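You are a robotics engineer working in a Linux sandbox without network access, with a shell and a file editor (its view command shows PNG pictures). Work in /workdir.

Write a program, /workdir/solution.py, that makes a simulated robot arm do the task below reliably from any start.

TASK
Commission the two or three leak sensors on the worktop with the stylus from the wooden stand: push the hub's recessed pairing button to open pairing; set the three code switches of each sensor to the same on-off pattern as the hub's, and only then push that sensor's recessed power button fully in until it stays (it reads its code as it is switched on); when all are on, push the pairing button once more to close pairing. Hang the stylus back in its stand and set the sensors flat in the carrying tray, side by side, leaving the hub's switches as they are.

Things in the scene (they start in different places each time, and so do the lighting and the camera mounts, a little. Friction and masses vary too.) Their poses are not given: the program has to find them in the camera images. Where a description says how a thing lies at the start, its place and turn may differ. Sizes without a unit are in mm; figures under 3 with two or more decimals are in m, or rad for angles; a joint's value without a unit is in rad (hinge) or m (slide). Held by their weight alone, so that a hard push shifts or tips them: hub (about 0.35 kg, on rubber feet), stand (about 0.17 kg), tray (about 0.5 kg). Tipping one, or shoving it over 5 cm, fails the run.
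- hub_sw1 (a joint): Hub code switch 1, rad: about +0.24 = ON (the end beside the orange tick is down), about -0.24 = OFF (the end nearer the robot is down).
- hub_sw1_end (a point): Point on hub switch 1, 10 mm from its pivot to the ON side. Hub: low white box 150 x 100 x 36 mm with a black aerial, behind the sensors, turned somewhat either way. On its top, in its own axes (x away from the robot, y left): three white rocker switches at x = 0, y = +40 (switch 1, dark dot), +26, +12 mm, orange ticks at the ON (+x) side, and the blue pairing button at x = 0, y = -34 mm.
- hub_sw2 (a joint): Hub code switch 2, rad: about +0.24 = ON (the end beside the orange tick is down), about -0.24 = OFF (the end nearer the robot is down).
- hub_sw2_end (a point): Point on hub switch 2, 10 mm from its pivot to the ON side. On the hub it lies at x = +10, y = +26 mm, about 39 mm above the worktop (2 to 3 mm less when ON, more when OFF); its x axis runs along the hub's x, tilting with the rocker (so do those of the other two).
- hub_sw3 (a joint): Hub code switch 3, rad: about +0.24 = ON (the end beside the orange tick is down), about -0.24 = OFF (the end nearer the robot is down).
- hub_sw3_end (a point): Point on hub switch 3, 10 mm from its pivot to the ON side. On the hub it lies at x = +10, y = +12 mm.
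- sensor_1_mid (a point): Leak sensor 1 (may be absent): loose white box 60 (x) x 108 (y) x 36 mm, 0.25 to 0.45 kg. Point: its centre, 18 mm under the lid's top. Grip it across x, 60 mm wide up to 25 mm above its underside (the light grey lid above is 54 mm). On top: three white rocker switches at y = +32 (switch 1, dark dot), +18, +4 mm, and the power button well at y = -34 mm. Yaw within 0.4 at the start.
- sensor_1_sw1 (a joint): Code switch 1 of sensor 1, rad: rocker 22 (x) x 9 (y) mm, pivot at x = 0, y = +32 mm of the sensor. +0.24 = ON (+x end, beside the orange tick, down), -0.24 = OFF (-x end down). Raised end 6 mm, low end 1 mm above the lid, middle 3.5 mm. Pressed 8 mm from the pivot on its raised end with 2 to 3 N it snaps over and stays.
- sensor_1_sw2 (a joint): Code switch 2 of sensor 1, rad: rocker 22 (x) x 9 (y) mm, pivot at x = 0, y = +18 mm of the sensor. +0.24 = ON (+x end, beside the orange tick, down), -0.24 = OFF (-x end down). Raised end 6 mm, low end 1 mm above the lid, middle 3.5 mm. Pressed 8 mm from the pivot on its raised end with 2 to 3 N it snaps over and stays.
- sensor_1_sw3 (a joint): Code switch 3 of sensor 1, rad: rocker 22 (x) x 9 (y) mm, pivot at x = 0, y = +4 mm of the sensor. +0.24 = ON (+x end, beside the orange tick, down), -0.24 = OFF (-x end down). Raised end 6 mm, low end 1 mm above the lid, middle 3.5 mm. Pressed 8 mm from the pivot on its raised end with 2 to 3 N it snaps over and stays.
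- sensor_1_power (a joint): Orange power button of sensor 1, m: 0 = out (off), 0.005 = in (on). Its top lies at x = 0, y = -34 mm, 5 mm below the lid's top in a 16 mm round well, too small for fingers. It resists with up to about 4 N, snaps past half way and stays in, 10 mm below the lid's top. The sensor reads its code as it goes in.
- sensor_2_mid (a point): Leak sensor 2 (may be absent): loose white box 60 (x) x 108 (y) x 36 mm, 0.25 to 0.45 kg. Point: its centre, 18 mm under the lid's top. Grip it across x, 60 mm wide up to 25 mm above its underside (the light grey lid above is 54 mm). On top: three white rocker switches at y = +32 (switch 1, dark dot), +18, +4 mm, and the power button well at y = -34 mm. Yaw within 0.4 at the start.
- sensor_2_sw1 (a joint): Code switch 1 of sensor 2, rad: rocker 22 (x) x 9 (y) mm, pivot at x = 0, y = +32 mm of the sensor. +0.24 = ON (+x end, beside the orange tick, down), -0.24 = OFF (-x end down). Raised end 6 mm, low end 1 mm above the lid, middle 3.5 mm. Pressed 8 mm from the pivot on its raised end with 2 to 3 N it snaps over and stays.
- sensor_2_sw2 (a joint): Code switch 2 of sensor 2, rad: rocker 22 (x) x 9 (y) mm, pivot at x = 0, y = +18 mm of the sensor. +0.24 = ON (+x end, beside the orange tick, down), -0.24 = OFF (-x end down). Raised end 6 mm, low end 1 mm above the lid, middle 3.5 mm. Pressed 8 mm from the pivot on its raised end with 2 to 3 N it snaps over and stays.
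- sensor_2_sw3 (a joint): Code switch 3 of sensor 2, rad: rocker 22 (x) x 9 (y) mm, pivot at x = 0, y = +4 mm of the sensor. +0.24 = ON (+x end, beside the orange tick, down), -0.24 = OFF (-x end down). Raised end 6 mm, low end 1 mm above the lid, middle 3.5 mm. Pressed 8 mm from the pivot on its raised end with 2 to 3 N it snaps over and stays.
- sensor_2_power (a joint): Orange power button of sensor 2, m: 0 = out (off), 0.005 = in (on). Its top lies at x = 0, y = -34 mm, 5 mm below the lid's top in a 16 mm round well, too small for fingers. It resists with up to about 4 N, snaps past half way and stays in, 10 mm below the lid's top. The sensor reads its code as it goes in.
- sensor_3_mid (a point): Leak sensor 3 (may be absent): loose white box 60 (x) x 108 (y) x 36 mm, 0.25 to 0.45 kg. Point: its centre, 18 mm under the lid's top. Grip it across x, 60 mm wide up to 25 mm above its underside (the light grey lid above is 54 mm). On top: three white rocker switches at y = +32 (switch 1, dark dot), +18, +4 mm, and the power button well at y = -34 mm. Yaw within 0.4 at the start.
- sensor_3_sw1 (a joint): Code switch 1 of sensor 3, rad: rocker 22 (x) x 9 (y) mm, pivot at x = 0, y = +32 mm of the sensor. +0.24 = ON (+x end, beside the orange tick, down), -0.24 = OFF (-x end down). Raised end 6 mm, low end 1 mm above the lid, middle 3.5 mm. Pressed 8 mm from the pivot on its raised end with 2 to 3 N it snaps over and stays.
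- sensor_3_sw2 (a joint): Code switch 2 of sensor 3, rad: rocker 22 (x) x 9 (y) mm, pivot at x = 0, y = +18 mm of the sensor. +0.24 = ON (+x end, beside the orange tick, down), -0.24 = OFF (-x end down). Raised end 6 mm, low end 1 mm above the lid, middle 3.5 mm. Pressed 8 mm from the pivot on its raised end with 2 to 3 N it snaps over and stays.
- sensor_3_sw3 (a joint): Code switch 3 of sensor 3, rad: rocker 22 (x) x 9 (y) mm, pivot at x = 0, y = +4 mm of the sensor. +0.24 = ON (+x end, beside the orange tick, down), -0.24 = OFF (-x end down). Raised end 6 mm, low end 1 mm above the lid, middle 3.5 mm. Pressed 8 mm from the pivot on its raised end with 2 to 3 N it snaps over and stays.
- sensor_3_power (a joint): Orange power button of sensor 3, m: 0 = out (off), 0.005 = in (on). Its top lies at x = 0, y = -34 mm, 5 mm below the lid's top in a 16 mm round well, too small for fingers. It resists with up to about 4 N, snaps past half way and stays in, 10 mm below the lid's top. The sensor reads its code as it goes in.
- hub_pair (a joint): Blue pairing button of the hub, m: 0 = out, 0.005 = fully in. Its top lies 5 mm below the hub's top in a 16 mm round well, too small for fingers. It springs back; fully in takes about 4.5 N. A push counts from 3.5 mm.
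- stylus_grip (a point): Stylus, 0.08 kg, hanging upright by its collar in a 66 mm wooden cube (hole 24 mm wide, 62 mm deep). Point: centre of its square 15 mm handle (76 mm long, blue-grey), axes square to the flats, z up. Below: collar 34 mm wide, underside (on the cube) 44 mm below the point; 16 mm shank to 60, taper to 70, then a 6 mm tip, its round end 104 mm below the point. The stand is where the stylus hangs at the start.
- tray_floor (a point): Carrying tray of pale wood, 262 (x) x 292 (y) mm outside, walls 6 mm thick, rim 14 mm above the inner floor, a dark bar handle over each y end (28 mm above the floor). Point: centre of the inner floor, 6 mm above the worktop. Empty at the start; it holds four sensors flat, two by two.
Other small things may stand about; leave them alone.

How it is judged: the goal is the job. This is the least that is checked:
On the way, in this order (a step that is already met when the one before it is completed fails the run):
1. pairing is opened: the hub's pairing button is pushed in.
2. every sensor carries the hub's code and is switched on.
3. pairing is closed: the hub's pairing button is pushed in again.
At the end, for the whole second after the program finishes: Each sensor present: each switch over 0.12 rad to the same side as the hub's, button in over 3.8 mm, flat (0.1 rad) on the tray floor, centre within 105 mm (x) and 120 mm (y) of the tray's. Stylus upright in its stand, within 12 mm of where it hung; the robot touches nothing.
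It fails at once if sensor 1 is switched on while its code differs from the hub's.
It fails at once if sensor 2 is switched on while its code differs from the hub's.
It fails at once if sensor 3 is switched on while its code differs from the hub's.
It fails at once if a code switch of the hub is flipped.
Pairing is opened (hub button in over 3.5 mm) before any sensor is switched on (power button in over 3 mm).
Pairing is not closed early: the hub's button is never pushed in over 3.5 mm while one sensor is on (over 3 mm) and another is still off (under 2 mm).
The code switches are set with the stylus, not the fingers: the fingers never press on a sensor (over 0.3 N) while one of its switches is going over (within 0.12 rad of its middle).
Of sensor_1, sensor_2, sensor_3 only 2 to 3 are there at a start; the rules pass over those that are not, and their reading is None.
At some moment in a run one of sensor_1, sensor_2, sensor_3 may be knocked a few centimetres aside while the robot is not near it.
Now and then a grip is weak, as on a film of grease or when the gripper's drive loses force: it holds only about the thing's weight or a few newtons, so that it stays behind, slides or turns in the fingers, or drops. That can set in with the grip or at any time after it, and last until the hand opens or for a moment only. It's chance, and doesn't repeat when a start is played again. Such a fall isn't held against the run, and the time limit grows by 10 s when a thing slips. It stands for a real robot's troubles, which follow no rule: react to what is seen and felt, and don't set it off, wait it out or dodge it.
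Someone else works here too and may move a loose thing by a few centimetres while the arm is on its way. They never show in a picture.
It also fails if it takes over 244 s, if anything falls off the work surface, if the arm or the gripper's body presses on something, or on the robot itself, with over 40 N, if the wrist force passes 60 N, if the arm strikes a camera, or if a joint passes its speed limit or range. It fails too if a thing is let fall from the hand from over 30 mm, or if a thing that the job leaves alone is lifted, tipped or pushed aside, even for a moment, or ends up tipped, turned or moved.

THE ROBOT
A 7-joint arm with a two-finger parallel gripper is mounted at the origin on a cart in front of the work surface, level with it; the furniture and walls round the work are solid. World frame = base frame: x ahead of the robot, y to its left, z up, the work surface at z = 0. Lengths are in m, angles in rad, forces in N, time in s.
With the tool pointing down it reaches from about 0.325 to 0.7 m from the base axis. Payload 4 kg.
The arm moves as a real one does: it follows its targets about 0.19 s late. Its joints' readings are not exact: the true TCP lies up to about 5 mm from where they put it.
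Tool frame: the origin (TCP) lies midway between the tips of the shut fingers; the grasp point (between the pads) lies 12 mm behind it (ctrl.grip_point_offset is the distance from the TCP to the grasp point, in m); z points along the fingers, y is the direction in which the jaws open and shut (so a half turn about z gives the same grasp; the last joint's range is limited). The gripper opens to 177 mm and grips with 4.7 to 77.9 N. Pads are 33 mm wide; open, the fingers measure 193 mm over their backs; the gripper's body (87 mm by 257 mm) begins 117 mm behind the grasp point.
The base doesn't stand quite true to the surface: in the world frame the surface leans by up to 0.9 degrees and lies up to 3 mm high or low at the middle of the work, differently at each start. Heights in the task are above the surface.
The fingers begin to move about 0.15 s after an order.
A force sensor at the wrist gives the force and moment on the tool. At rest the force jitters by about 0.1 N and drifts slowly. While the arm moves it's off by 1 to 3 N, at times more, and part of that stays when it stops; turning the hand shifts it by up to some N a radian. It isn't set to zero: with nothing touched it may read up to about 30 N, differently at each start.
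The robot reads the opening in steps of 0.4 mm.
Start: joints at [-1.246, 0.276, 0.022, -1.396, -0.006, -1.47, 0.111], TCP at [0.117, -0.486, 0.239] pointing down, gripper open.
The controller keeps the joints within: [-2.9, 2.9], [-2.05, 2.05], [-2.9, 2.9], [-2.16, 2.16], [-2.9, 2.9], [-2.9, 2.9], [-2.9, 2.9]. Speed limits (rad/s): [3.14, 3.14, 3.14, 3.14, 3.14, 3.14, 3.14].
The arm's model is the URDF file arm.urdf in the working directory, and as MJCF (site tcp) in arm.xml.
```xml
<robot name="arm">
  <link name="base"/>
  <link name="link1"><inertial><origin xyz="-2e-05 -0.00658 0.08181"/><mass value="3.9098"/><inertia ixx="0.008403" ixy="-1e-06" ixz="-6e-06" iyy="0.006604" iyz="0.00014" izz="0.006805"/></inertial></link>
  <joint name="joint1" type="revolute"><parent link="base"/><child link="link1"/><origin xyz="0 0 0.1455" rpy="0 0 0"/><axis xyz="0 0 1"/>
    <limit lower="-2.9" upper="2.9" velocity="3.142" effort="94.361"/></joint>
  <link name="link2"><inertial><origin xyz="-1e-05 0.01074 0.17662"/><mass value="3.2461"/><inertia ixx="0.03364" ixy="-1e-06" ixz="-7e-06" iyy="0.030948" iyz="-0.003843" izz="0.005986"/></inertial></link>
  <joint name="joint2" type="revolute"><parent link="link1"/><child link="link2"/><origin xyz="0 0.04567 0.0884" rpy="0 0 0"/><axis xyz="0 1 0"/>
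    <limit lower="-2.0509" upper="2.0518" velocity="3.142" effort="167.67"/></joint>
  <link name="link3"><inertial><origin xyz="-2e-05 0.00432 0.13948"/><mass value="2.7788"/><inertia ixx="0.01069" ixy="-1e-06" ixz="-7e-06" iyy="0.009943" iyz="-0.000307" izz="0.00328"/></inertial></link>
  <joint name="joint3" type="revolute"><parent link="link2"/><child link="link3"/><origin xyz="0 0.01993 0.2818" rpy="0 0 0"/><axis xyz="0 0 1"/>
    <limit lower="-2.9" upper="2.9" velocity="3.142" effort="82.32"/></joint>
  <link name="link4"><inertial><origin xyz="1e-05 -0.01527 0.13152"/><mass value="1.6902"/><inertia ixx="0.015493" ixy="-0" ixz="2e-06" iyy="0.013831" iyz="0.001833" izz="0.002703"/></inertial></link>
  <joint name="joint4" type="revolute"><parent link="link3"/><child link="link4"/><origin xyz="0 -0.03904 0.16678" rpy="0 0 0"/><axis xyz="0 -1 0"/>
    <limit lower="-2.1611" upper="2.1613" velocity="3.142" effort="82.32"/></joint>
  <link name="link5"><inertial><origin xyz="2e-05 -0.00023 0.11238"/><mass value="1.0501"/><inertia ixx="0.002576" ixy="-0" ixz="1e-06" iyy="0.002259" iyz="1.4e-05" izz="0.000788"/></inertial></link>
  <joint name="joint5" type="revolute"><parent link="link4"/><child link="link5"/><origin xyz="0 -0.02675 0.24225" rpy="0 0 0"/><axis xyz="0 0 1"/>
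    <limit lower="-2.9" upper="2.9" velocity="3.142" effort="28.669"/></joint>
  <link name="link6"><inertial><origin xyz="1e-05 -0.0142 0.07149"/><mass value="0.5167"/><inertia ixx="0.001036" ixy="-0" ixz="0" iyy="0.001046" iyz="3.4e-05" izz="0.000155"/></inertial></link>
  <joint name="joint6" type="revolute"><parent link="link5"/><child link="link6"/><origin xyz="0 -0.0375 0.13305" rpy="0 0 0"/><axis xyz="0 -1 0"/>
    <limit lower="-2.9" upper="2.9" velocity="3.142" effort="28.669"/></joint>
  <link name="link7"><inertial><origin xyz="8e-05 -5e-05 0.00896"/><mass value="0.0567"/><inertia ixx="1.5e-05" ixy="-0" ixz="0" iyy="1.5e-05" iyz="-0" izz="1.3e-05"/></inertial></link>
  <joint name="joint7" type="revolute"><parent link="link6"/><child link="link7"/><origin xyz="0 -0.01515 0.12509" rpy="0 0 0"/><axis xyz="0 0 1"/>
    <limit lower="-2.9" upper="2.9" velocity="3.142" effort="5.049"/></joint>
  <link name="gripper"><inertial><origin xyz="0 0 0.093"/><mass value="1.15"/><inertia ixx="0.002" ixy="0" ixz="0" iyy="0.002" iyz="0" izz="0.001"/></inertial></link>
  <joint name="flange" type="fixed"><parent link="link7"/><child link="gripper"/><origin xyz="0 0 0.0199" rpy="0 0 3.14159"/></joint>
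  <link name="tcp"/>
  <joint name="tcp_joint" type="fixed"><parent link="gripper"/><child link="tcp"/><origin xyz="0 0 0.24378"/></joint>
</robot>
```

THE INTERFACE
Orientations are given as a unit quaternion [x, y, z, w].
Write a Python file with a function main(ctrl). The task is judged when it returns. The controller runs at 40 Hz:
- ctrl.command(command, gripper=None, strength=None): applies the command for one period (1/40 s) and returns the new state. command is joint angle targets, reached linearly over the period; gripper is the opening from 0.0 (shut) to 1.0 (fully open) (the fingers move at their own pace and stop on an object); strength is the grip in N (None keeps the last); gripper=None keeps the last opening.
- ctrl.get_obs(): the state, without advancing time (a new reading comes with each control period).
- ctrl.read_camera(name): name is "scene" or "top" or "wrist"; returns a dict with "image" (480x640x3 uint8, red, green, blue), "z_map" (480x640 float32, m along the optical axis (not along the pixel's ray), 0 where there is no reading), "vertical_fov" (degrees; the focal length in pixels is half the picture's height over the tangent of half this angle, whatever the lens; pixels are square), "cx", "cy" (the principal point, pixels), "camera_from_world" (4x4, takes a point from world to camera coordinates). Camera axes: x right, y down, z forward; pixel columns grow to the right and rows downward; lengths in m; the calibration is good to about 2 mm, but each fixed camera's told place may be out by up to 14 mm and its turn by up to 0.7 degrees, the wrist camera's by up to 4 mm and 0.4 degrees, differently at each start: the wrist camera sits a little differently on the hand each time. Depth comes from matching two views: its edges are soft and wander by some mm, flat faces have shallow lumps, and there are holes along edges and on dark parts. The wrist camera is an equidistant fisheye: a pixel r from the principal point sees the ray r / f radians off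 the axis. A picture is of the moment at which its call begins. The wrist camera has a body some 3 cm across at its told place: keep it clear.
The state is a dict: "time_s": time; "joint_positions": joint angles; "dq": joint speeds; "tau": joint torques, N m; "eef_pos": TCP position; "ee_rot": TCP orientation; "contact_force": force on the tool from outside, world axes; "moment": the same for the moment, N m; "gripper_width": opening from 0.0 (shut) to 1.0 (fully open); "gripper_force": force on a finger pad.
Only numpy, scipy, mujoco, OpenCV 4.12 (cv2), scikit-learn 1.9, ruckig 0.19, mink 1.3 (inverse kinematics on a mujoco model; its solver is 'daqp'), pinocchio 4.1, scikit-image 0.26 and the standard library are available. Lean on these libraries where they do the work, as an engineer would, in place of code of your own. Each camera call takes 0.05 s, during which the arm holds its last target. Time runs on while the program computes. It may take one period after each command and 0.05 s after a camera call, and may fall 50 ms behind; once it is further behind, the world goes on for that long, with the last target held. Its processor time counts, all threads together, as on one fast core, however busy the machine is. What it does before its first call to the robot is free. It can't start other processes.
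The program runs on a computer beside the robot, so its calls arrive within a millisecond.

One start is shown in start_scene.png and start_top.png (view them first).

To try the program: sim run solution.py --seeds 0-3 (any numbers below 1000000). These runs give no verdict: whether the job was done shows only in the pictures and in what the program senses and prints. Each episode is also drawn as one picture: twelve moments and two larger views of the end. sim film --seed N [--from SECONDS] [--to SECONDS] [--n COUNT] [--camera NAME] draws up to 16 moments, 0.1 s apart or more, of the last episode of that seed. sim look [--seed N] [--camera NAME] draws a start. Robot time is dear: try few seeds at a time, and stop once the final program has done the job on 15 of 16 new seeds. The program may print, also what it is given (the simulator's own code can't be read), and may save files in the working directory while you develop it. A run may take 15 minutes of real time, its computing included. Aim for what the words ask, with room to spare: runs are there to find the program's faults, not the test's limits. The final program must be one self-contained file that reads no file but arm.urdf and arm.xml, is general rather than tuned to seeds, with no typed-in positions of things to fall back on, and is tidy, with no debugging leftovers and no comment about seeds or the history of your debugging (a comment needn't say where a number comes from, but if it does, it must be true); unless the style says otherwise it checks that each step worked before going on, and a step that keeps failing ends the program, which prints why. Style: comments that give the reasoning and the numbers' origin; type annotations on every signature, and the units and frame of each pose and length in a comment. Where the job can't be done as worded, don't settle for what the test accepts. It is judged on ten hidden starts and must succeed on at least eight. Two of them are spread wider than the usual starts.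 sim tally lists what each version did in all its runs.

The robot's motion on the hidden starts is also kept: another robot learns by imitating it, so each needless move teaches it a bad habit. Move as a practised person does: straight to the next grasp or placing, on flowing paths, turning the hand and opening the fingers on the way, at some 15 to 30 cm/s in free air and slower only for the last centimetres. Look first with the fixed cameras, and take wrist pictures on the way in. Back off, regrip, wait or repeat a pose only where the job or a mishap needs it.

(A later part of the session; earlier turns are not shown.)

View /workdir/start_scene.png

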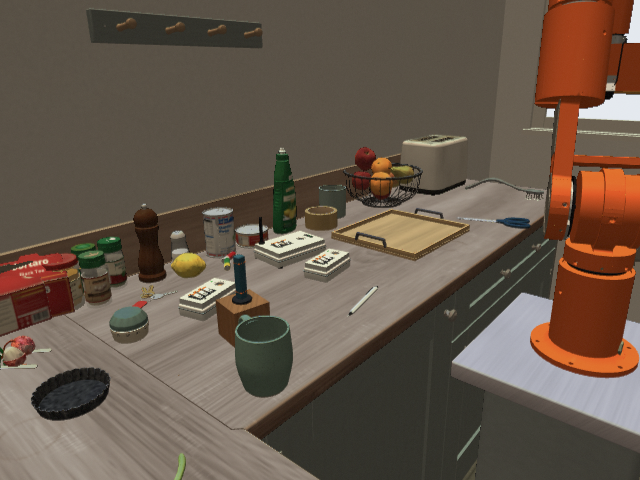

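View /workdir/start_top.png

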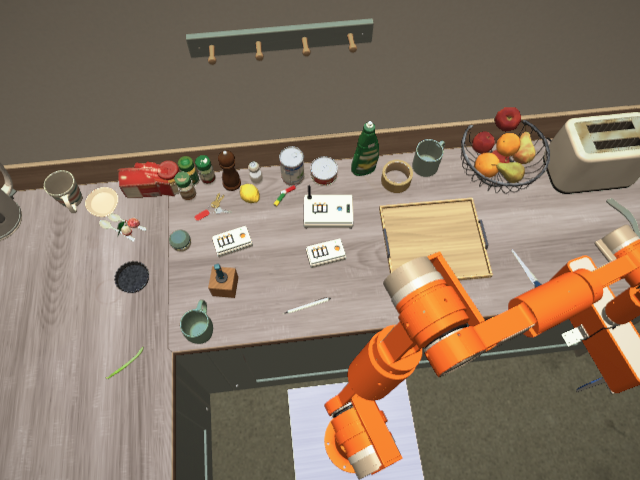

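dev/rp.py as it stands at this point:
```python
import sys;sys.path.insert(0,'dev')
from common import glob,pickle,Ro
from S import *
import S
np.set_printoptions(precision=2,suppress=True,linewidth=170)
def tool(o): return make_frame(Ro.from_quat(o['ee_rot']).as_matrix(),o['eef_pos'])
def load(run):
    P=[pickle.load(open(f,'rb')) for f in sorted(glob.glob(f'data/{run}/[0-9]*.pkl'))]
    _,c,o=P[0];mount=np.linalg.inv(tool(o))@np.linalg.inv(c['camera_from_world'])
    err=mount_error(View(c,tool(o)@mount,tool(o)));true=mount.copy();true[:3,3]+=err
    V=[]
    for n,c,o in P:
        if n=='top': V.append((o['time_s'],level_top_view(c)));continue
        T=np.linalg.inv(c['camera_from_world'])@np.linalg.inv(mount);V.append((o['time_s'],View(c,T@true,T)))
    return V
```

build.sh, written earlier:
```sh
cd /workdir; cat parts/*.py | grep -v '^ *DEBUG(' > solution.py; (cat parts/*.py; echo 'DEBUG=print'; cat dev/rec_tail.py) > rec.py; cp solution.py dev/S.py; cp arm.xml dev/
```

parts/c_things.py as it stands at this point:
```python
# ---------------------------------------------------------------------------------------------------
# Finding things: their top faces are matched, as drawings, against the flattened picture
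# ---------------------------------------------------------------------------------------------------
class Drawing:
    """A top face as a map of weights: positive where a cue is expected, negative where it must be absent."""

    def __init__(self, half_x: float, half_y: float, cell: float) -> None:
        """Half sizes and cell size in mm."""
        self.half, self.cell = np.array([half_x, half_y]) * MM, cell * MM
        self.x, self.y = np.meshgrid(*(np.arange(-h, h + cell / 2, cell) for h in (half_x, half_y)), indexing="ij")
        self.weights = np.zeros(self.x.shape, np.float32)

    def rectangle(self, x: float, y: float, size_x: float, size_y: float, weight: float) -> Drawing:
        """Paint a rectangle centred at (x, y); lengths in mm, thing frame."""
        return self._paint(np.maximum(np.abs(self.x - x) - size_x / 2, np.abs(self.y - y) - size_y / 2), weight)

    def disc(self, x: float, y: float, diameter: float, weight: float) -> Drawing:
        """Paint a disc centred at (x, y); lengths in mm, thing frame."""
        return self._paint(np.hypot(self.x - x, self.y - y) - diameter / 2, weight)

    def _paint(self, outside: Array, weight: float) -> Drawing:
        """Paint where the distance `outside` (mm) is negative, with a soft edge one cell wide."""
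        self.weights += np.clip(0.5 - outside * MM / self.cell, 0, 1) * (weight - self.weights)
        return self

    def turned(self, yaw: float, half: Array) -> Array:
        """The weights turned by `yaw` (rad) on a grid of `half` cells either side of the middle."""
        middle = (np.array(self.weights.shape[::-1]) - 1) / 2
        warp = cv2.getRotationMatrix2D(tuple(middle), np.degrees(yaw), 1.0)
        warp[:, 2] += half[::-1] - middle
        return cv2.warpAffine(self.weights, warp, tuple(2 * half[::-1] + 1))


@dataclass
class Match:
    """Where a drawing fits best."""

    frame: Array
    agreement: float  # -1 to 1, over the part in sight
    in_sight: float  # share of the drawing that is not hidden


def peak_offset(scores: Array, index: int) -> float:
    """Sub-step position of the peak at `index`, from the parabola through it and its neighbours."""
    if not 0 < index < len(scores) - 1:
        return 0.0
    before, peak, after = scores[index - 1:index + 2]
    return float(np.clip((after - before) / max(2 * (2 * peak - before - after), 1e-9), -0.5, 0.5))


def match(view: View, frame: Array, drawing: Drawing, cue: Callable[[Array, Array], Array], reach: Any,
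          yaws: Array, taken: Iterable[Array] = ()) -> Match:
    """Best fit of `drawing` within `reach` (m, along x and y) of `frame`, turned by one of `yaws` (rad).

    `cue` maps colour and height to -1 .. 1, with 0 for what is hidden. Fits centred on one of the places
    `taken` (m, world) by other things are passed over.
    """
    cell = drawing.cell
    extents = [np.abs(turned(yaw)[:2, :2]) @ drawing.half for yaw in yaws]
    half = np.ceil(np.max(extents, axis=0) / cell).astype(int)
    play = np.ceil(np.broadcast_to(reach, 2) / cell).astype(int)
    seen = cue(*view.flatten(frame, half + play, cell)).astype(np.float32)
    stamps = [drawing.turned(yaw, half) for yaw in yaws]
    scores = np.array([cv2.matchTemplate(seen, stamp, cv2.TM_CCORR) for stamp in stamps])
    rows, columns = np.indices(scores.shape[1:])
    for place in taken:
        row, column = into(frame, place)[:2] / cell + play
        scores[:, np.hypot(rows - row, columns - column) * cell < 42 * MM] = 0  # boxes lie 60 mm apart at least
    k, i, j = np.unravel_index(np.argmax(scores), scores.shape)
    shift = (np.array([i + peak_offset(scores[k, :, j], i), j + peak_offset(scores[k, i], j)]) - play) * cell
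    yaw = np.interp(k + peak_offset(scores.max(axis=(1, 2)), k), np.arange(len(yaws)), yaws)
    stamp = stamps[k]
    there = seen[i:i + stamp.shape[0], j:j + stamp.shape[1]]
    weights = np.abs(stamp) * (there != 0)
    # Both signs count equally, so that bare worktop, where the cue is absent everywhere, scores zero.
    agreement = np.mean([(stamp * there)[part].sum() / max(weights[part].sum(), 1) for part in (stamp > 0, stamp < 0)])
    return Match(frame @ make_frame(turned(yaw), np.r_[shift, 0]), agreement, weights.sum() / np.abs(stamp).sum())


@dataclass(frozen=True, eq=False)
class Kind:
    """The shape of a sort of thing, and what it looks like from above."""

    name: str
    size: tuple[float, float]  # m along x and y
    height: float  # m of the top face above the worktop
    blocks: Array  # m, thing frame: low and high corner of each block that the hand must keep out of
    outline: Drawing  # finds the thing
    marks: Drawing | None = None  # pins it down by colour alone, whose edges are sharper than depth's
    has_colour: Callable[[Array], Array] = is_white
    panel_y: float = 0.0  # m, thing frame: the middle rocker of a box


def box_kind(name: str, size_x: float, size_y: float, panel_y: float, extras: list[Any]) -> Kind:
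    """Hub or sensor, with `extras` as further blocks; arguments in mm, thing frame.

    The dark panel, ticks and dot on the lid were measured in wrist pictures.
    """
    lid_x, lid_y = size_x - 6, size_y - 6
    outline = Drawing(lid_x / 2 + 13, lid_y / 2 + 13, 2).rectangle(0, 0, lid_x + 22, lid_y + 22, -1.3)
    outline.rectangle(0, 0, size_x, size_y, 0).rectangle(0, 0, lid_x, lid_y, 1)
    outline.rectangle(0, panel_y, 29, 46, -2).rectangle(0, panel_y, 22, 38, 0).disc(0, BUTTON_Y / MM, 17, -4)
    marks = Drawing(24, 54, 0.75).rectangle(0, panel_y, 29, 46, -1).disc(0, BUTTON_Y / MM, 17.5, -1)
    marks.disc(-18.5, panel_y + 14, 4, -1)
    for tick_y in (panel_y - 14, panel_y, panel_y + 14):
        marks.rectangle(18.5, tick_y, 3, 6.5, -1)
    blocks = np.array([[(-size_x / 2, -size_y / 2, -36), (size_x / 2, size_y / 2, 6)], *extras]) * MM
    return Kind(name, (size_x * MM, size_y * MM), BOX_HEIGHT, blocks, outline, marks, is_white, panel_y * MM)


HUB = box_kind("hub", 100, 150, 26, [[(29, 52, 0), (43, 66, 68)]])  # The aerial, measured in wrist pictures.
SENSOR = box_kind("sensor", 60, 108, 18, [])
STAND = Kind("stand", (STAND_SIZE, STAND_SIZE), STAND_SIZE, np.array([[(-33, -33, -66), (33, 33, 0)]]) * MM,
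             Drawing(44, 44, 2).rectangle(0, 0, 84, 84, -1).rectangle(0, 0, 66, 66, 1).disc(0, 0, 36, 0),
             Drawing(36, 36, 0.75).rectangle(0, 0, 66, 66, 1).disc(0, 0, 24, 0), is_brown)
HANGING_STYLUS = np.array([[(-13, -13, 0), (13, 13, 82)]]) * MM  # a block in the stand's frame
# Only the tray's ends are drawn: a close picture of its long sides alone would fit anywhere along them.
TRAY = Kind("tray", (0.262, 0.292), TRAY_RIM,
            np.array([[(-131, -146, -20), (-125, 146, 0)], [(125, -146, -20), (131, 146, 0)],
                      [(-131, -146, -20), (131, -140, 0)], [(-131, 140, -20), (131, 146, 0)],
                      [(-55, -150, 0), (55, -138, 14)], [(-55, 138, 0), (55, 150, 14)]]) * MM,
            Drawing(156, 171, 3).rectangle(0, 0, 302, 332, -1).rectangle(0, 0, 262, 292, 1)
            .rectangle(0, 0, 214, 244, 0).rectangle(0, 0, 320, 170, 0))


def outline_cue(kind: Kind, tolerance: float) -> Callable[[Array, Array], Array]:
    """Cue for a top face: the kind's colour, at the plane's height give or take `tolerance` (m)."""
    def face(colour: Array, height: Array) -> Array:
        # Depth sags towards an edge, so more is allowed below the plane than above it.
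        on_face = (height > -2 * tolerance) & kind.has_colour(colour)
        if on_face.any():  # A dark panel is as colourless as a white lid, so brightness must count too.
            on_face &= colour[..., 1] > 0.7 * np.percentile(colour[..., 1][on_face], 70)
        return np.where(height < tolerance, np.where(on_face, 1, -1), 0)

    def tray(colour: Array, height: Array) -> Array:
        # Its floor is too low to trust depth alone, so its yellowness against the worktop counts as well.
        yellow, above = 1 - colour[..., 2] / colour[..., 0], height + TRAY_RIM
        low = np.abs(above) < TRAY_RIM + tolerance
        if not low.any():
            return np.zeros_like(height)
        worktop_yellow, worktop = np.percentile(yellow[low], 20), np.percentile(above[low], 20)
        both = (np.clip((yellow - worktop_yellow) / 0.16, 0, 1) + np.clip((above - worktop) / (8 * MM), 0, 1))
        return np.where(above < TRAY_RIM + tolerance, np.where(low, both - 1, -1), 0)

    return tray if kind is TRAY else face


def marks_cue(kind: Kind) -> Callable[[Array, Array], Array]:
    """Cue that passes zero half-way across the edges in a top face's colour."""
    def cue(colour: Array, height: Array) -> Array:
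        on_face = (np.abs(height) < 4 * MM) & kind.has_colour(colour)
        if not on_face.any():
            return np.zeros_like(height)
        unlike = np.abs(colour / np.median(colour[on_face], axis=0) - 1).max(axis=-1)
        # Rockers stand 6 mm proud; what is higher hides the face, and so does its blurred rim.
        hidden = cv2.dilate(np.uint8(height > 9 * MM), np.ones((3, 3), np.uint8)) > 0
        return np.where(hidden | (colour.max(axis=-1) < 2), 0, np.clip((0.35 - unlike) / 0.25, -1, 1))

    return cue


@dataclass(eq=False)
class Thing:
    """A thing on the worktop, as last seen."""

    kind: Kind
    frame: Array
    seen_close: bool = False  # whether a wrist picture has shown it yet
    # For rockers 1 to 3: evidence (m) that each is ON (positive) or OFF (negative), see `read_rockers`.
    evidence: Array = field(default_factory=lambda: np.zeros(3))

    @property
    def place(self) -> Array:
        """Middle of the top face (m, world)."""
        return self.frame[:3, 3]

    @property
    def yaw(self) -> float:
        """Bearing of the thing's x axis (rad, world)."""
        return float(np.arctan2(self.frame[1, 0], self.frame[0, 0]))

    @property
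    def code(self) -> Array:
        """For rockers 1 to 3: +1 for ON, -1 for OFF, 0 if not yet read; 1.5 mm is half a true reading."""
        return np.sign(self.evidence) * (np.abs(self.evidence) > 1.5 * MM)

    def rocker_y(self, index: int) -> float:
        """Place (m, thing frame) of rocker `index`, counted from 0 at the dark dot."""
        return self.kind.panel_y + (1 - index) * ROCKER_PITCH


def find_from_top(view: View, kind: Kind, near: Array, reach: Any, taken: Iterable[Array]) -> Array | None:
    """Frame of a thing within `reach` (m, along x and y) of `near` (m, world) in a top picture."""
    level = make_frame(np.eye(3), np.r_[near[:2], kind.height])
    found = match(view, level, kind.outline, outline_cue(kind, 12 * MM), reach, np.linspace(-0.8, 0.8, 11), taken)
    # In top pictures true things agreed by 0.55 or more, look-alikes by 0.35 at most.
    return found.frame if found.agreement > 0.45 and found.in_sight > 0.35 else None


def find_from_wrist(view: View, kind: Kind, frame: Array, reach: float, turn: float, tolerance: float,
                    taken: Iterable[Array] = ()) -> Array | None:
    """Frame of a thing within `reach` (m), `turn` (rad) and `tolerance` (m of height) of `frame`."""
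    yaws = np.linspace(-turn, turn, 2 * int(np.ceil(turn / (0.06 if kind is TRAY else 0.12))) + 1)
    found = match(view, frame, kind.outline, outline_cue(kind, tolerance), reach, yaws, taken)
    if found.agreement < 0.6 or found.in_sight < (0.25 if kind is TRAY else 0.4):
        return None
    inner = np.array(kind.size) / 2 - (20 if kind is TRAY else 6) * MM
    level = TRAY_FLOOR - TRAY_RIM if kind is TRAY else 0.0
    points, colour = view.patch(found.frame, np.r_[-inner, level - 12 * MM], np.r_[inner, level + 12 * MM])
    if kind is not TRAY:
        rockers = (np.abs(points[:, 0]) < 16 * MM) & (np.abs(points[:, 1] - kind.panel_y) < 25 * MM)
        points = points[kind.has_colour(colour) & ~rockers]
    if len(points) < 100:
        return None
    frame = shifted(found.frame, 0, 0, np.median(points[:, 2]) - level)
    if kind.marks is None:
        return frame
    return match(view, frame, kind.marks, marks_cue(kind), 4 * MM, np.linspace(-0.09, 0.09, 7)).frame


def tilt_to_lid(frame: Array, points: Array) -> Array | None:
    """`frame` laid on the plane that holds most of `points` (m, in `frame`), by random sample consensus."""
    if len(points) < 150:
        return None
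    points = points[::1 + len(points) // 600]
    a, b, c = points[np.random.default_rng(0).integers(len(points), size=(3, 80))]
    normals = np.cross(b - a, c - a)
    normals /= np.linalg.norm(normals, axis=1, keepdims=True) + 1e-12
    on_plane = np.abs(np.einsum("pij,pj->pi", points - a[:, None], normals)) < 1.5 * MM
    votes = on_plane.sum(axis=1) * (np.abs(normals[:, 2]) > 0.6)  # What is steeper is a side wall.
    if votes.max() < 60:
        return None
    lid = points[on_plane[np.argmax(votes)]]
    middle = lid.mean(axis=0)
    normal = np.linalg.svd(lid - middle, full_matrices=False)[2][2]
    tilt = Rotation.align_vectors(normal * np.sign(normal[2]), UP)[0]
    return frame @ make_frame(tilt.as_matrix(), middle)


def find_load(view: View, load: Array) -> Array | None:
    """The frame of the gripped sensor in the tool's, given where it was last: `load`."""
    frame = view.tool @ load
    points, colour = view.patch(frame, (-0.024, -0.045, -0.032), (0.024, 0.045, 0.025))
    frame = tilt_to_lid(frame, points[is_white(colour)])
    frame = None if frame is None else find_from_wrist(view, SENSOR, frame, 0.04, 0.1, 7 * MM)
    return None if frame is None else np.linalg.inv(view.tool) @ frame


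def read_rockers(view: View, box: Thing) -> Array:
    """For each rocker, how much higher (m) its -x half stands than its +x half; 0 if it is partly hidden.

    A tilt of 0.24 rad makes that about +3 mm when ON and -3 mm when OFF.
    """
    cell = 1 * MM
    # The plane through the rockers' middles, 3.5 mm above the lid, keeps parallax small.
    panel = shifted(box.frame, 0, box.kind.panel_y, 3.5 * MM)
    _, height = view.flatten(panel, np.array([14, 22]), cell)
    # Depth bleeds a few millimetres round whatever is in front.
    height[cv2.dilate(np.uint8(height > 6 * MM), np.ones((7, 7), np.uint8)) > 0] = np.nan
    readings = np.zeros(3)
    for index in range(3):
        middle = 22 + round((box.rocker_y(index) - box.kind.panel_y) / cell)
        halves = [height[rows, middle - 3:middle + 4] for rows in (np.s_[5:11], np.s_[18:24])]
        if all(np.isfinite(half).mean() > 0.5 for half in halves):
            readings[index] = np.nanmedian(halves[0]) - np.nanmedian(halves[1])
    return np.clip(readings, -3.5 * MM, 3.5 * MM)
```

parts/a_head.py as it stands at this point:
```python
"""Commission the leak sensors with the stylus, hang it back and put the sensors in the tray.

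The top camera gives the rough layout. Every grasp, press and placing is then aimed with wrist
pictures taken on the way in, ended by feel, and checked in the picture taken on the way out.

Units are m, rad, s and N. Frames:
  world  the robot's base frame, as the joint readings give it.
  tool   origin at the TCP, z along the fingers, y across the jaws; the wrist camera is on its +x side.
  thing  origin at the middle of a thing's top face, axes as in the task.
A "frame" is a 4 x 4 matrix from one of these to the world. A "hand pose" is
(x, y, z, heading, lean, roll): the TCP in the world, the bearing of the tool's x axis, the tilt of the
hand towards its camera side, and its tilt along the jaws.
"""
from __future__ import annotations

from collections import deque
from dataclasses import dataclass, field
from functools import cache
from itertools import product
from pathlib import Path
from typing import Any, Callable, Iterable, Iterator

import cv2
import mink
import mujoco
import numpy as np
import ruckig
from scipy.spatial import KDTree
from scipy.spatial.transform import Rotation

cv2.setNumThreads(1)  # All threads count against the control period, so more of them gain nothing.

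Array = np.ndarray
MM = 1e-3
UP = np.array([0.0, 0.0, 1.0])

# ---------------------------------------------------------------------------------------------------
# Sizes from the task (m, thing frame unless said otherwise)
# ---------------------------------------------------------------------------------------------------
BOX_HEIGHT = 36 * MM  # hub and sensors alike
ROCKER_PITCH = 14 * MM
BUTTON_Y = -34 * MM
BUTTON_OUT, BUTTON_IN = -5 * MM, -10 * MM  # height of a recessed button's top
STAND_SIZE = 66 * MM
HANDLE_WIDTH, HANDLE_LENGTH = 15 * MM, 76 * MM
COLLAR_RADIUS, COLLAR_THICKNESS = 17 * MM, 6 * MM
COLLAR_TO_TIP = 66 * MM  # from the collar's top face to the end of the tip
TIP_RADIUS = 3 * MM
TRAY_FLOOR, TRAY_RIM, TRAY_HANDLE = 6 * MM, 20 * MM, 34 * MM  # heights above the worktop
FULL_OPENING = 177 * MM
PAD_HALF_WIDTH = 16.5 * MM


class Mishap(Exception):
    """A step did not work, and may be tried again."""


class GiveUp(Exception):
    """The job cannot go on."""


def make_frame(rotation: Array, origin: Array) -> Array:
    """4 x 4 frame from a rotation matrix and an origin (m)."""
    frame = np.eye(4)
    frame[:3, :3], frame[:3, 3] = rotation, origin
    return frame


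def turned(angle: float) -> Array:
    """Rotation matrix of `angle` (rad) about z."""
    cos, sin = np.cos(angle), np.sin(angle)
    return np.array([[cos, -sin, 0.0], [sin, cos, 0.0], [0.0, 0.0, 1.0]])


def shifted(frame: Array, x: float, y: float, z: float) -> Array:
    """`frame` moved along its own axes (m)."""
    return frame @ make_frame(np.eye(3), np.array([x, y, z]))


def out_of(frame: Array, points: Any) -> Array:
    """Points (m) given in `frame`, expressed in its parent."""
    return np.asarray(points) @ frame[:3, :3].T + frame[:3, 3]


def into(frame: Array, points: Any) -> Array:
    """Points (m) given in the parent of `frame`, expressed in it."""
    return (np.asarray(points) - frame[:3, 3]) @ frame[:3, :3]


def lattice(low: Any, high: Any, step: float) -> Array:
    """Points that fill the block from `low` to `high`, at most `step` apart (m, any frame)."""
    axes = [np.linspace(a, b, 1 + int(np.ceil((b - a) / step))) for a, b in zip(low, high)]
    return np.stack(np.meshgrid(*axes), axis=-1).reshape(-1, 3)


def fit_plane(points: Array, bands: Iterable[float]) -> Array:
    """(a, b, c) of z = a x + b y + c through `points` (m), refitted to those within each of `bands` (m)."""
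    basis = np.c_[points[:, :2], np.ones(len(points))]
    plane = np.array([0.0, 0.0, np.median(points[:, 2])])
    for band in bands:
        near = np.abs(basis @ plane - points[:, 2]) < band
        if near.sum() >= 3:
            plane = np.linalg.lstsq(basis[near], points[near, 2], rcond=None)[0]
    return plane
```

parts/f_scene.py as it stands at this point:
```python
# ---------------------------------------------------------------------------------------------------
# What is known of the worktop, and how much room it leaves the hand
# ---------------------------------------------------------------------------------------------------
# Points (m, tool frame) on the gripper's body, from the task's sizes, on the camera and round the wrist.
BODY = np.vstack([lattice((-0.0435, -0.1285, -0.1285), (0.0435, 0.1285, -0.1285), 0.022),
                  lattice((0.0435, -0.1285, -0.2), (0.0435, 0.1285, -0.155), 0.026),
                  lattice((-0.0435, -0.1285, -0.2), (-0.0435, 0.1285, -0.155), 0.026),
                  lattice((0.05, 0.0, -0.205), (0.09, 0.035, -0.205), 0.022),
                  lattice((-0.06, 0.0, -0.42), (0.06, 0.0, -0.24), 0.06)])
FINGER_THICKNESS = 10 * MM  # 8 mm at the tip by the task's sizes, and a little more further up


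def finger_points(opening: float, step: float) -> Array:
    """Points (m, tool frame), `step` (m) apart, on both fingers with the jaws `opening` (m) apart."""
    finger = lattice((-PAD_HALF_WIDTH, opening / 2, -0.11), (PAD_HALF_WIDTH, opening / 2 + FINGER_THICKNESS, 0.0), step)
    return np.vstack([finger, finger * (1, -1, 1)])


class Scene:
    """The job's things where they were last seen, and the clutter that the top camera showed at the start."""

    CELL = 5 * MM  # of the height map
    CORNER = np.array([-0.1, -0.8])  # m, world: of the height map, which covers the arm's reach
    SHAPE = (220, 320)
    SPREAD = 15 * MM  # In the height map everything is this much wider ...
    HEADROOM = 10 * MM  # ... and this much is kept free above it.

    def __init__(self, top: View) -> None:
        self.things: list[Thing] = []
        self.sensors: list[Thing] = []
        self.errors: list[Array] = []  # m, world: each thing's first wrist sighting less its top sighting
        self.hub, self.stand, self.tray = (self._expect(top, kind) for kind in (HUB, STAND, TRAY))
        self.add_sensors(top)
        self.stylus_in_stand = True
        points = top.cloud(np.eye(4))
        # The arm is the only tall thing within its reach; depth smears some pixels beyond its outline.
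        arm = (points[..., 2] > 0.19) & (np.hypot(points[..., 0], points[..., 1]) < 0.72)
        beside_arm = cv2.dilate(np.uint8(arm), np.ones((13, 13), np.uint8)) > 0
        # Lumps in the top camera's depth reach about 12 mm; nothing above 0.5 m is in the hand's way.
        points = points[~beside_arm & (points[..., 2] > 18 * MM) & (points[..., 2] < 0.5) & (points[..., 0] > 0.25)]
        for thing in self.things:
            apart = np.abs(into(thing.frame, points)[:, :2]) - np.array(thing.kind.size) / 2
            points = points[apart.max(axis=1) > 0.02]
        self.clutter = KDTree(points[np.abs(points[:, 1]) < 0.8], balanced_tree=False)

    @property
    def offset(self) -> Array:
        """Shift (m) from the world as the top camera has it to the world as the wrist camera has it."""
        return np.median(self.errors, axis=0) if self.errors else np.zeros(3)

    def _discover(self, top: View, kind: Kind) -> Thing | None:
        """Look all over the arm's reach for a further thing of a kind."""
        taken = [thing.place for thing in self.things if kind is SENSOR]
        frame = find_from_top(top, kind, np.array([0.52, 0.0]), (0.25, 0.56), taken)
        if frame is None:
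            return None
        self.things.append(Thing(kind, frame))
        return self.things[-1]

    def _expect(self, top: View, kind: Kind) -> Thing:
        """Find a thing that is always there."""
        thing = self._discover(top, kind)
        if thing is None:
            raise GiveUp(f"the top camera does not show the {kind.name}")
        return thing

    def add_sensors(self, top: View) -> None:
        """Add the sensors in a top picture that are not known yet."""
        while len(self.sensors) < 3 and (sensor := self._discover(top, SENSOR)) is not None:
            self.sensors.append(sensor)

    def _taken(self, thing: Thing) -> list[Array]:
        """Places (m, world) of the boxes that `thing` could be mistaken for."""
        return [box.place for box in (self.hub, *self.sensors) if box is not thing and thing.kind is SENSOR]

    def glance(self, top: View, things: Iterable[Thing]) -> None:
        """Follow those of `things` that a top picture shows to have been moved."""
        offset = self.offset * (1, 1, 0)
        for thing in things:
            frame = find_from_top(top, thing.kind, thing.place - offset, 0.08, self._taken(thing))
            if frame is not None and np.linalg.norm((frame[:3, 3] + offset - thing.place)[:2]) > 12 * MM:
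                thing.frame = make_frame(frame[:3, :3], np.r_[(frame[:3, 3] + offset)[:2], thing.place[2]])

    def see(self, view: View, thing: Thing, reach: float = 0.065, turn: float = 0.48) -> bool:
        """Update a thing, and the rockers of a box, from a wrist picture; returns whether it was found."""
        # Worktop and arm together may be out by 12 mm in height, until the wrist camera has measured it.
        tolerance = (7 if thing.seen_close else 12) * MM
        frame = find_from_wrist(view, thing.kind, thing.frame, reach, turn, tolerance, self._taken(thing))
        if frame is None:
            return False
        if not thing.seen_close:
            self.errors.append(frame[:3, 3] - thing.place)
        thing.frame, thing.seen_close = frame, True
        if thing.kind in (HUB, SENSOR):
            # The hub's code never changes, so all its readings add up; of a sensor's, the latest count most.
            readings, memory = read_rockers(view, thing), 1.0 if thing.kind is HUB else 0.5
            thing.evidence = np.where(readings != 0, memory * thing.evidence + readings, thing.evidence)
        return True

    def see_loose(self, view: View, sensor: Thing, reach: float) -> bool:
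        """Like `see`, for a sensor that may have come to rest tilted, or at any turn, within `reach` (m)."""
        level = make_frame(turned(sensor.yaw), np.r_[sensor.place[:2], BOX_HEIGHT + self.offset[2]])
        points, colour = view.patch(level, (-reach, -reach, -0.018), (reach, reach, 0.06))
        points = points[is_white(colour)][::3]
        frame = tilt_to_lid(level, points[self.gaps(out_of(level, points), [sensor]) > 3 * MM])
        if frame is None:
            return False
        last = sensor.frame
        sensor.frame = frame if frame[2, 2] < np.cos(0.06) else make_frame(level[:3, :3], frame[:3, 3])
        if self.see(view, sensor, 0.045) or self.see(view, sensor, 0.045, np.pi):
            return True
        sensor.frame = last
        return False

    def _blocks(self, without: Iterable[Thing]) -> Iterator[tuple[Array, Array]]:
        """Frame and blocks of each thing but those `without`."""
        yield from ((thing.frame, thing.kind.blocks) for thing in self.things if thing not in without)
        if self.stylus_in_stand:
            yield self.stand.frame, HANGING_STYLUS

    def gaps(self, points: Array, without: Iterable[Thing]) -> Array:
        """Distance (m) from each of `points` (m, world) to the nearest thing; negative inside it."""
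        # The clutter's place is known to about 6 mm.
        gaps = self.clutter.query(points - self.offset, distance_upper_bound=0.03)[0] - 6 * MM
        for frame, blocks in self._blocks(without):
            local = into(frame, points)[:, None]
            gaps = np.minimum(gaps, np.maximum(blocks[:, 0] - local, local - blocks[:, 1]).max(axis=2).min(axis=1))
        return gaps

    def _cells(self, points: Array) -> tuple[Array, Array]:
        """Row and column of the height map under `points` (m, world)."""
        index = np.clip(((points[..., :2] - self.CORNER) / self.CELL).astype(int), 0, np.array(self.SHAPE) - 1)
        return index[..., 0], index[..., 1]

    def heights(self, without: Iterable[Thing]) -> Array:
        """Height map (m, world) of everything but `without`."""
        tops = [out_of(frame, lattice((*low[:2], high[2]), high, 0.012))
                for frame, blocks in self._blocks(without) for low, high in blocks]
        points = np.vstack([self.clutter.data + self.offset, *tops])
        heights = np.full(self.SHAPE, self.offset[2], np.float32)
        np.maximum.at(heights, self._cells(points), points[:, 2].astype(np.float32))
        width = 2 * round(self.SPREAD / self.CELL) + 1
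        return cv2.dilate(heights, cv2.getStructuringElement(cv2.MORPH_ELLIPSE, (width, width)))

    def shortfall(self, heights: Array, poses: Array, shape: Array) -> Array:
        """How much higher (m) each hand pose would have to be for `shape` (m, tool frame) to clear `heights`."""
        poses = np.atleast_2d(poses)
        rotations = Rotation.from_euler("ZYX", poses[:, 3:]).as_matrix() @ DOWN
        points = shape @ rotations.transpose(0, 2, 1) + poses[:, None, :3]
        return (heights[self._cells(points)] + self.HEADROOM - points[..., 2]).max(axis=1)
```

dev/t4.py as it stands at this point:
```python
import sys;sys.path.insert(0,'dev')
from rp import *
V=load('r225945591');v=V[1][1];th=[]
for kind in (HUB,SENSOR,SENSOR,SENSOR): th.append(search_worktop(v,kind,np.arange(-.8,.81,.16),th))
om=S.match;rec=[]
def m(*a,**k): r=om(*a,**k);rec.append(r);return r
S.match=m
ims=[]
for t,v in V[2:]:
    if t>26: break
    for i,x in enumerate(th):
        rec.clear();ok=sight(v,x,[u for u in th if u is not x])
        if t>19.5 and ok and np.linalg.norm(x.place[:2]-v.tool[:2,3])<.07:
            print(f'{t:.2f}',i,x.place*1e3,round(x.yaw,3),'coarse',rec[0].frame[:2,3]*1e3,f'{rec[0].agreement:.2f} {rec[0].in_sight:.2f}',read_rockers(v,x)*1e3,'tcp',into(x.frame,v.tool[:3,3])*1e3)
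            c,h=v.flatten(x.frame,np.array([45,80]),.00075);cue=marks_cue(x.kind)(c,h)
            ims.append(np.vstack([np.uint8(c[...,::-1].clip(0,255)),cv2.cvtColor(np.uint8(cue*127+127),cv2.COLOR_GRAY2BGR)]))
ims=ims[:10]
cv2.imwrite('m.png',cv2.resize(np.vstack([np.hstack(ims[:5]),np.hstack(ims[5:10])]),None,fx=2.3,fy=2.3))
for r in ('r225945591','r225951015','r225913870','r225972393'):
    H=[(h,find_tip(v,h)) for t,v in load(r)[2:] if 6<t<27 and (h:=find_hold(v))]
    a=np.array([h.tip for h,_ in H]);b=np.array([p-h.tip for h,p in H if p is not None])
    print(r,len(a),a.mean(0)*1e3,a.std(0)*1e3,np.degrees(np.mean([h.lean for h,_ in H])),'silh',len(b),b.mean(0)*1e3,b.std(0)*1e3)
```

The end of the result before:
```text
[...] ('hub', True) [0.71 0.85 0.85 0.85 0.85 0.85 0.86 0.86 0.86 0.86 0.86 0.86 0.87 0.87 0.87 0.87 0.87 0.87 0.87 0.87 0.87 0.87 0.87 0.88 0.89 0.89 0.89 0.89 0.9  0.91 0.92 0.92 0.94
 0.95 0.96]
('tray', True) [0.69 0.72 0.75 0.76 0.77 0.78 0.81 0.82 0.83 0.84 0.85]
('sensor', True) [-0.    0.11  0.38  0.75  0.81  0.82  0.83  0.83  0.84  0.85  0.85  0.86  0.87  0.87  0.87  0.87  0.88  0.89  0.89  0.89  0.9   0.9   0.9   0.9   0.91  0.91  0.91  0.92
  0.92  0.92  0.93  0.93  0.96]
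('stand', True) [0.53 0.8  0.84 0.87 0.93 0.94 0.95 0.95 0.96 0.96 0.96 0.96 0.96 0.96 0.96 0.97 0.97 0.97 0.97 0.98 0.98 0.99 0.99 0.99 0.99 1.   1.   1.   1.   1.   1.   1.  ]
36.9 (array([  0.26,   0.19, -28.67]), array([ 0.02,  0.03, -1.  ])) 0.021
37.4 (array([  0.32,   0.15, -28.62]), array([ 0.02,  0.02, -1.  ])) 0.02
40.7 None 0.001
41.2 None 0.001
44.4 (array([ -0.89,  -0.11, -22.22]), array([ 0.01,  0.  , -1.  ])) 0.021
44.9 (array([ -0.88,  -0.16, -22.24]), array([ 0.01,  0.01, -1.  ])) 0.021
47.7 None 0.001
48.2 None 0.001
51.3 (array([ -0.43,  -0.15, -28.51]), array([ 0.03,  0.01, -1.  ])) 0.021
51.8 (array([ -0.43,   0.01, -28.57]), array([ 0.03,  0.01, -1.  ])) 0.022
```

```bash
cd /workdir; python - <<'E'
s=open('parts/c_things.py').read()
s=s.replace("# Only the tray's ends are drawn: a close picture of its long sides alone would fit anywhere along them.\n","")
s=s.replace(".rectangle(0, 0, 214, 244, 0).rectangle(0, 0, 320, 170, 0))",".rectangle(0, 0, 214, 244, 0))")
a=s.index("def find_from_wrist");b=s.index("def tilt_to_lid")
s=s[:a]+'''def find_from_wrist(view: View, kind: Kind, frame: Array, reach: float, turn: float, tolerance: float,
                    taken: Iterable[Array] = ()) -> Array | None:
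    """Frame of a box or the stand within `reach` (m), `turn` (rad) and `tolerance` (m of height) of `frame`."""
    yaws = np.linspace(-turn, turn, 2 * int(np.ceil(turn / 0.12)) + 1)
    found = match(view, frame, kind.outline, outline_cue(kind, tolerance), reach, yaws, taken)
    if found.agreement < 0.65 or found.in_sight < 0.4:  # From close by, true things agreed by 0.7 or more.
        return None
    inner = np.array(kind.size) / 2 - 6 * MM
    points, colour = view.patch(found.frame, np.r_[-inner, -tolerance], np.r_[inner, tolerance])
    rockers = (np.abs(points[:, 0]) < 16 * MM) & (np.abs(points[:, 1] - kind.panel_y) < 25 * MM)
    heights = points[kind.has_colour(colour) & ~rockers, 2]
    if len(heights) < 100:
        return None
    frame = shifted(found.frame, 0, 0, np.median(heights))
    return match(view, frame, kind.marks, marks_cue(kind), 4 * MM, np.linspace(-0.09, 0.09, 7)).frame


def find_tray(view: View, frame: Array) -> Array | None:
    """Frame of the tray, near `frame`, from the rim in a wrist picture.

    Only part of it is in the picture, so its rectangle is fitted to that, and keeps its place in any
    direction about which the picture says nothing.
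    """
    middle_line, floor = np.array(TRAY.size) / 2 - 3 * MM, TRAY_FLOOR - TRAY_RIM
    points, colour = view.patch(frame, np.r_[-middle_line - 0.06, floor - 0.012], np.r_[middle_line + 0.06, 0.015])
    points = points[(colour[:, 0] > 1.4 * colour[:, 2]) & (colour[:, 1] > 1.15 * colour[:, 2])]  # pale wood
    inner = points[(np.abs(points[:, 0]) < 0.09) & (np.abs(points[:, 1]) < 0.11), 2]
    if len(inner) < 1000:
        return None
    height = np.median(inner) - floor
    rim = points[np.abs(points[:, 2] - height + 2 * MM) < 5 * MM, :2]
    if len(rim) < 300:
        return None
    rim = rim[::len(rim) // 300]

    def misfit(move: Array) -> Array:
        """Distances (m) of the points from the rim after `move` (m, m, rad), and a weak pull against moving."""
        local = (rim - move[:2]) @ turned(move[2])[:2, :2]
        return np.r_[(np.abs(local) - middle_line).max(axis=1), move * (0.5, 0.5, 0.1)]

    move = np.zeros(3)
    for scale in (15 * MM, 3 * MM):
        move = least_squares(misfit, move, loss="cauchy", f_scale=scale, x_scale=(1, 1, 7), max_nfev=8).x
    if np.mean(np.abs(misfit(move)) < 6 * MM) < 0.7:
        return None
    return frame @ make_frame(turned(move[2]), np.r_[move[:2], height])


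'''+s[b:]
open('parts/c_things.py','w').write(s)
s=open('parts/a_head.py').read()
s=s.replace("from scipy.spatial import KDTree","from scipy.optimize import least_squares\nfrom scipy.spatial import KDTree")
open('parts/a_head.py','w').write(s)
s=open('parts/f_scene.py').read()
s=s.replace("        frame = find_from_wrist(view, thing.kind, thing.frame, reach, turn, tolerance, self._taken(thing))\n",'''        if thing.kind is TRAY:
            frame = find_tray(view, thing.frame)
        else:
            frame = find_from_wrist(view, thing.kind, thing.frame, reach, turn, tolerance, self._taken(thing))
''')
open('parts/f_scene.py','w').write(s)
E
sh build.sh; cat > dev/t6.py <<'E'
import sys;sys.path.insert(0,'dev')
from rp import *
import time
rng=np.random.default_rng(0)
for run in ('r225945591','r225972393','r225913870'):
    V=load(run);sc=Scene(V[1][1]);x=sc.tray
    for t,v in V[2:]:
        t0=time.time();ok=sc.see(v,x);dt=time.time()-t0
        if ok:
            d=rng.normal(size=2);d*=.04/np.linalg.norm(d);f=find_tray(v,x.frame@make_frame(turned(rng.uniform(-.1,.1)),np.r_[d,0]))
            print(f'{t:.1f}',x.place*1e3,round(x.yaw,3),round(dt,3),'  from 40mm off:',None if f is None else (f[:3,3]-x.place)*1e3)
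    print()
E
python dev/t6.py
```

```text
2.1 [ 448.35 -334.16   15.56] -0.021 0.023   from 40mm off: [ 0.31 -0.05  0.55]
3.2 [ 451.18 -333.65   14.46] -0.022 0.006   from 40mm off: None
9.1 [ 450.79 -336.93   13.03] -0.026 0.007   from 40mm off: [-0.19  0.04  0.84]
10.3 [ 449.42 -337.68   12.62] -0.026 0.008   from 40mm off: [ 0.78 -0.24 -1.09]
26.5 [ 449.82 -337.12   13.03] -0.027 0.007   from 40mm off: [ 0.2  -0.13 -0.93]
27.7 [ 449.52 -337.61   12.69] -0.027 0.009   from 40mm off: [ 0.82 -0.25 -1.07]
36.9 [ 447.09 -336.28   13.59] -0.021 0.013   from 40mm off: [ 0.64 -0.28  0.4 ]
37.4 [ 446.48 -334.47   13.1 ] -0.026 0.017   from 40mm off: [-0.07 -0.07  0.74]
44.4 [ 447.83 -336.19   13.59] -0.017 0.013   from 40mm off: [0.19 0.05 1.22]
44.9 [ 447.61 -334.29   13.23] -0.033 0.014   from 40mm off: [ 0.82  0.82 -0.48]
51.3 [ 447.28 -334.88   14.04] -0.029 0.01   from 40mm off: [ 0.23 -0.23 -0.41]
51.8 [ 446.35 -336.79   14.11] -0.025 0.014   from 40mm off: [-0.04 -0.47  0.97]

2.2 [ 501.81 -332.39   24.69] 0.025 0.011   from 40mm off: [-0.37  0.05  0.04]
28.2 [ 504.   -332.65   22.75] 0.015 0.007   from 40mm off: None
29.1 [ 504.07 -332.71   22.89] 0.02 0.009   from 40mm off: [-0.07 -0.09  0.14]
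29.7 [ 504.35 -332.48   22.93] 0.023 0.009   from 40mm off: [0.04 0.05 0.27]
29.8 [ 503.88 -332.64   23.09] 0.023 0.008   from 40mm off: [0.14 0.08 0.13]
30.2 [ 504.15 -332.44   23.08] 0.019 0.009   from 40mm off: [ 0.14 -0.07 -0.06]
30.6 [ 504.13 -332.2    23.13] 0.023 0.008   from 40mm off: [ 0.22  0.02 -0.  ]
31.1 [ 504.11 -332.52   23.04] 0.023 0.009   from 40mm off: None
32.0 [ 503.51 -332.72   23.09] 0.023 0.009   from 40mm off: [ 0.24 -0.13 -0.3 ]
32.6 [ 504.53 -332.74   23.18] 0.027 0.01   from 40mm off: [ 0.05  0.04 -0.04]
32.8 [ 503.15 -332.99   23.43] 0.02 0.012   from 40mm off: [0.25 0.07 0.16]
33.9 [ 502.85 -333.28   23.58] 0.025 0.012   from 40mm off: [-0.06 -0.1  -0.04]
35.0 [ 504.58 -332.68   22.62] 0.025 0.012   from 40mm off: [ 0.09  0.   -0.17]
43.0 [ 502.06 -330.63   23.37] 0.025 0.01   from 40mm off: [0.11 0.07 0.05]
45.3 [ 500.78 -334.69   23.35] 0.023 0.013   from 40mm off: [-0.13  0.12  0.06]
45.8 [ 499.16 -332.77   23.37] 0.023 0.012   from 40mm off: [0.17 0.02 0.01]
53.1 [ 502.49 -332.78   22.55] 0.025 0.009   from 40mm off: [-0.06 -0.07 -0.04]
53.6 [ 501.08 -334.71   22.93] 0.027 0.012   from 40mm off: [-0.03 -0.16 -0.01]
60.8 [ 501.82 -332.2    23.39] 0.026 0.008   from 40mm off: [0.19 0.03 0.06]
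61.3 [ 500.1  -334.13   23.9 ] 0.025 0.011   from 40mm off: [-0.03 -0.1  -0.02]
62.0 [ 500.26 -335.64   23.89] 0.023 0.012   from 40mm off: [0.32 0.17 0.01]
62.6 [ 500.74 -334.17   23.85] 0.019 0.012   from 40mm off: [-0.05 -0.07  0.  ]
63.5 [ 499.19 -331.46   23.97] 0.031 0.012   from 40mm off: [0.83 1.72 0.02]

2.2 [ 539.62 -308.7    21.15] 0.018 0.012   from 40mm off: [-0.12  0.02  0.07]
8.8 [ 540.6  -310.37   19.56] 0.017 0.008   from 40mm off: [-0.58  0.03  0.02]
10.0 [ 539.83 -311.17   19.44] 0.014 0.011   from 40mm off: [-0.58  0.2  -0.08]
27.6 [ 540.47 -310.45   19.33] 0.016 0.008   from 40mm off: [-0.44 -0.07  0.12]
28.8 [ 539.46 -311.04   19.47] 0.016 0.011   from 40mm off: [-0.02 -0.1   0.13]
37.8 [ 539.56 -309.38   19.1 ] 0.018 0.011   from 40mm off: [ 0.09 -0.07 -0.02]
38.3 [ 539.   -311.63   18.77] 0.019 0.014   from 40mm off: [-0.21 -0.25 -0.18]
38.9 [ 538.9  -312.79   18.5 ] 0.018 0.014   from 40mm off: [-0.55  0.4  -0.05]
39.5 [ 539.15 -302.73   18.48] 0.034 0.015   from 40mm off: [-0.07  0.31  0.04]
40.2 [ 539.15 -283.98   18.45] 0.06 0.015   from 40mm off: [ 0.37 -0.24  0.1 ]
```

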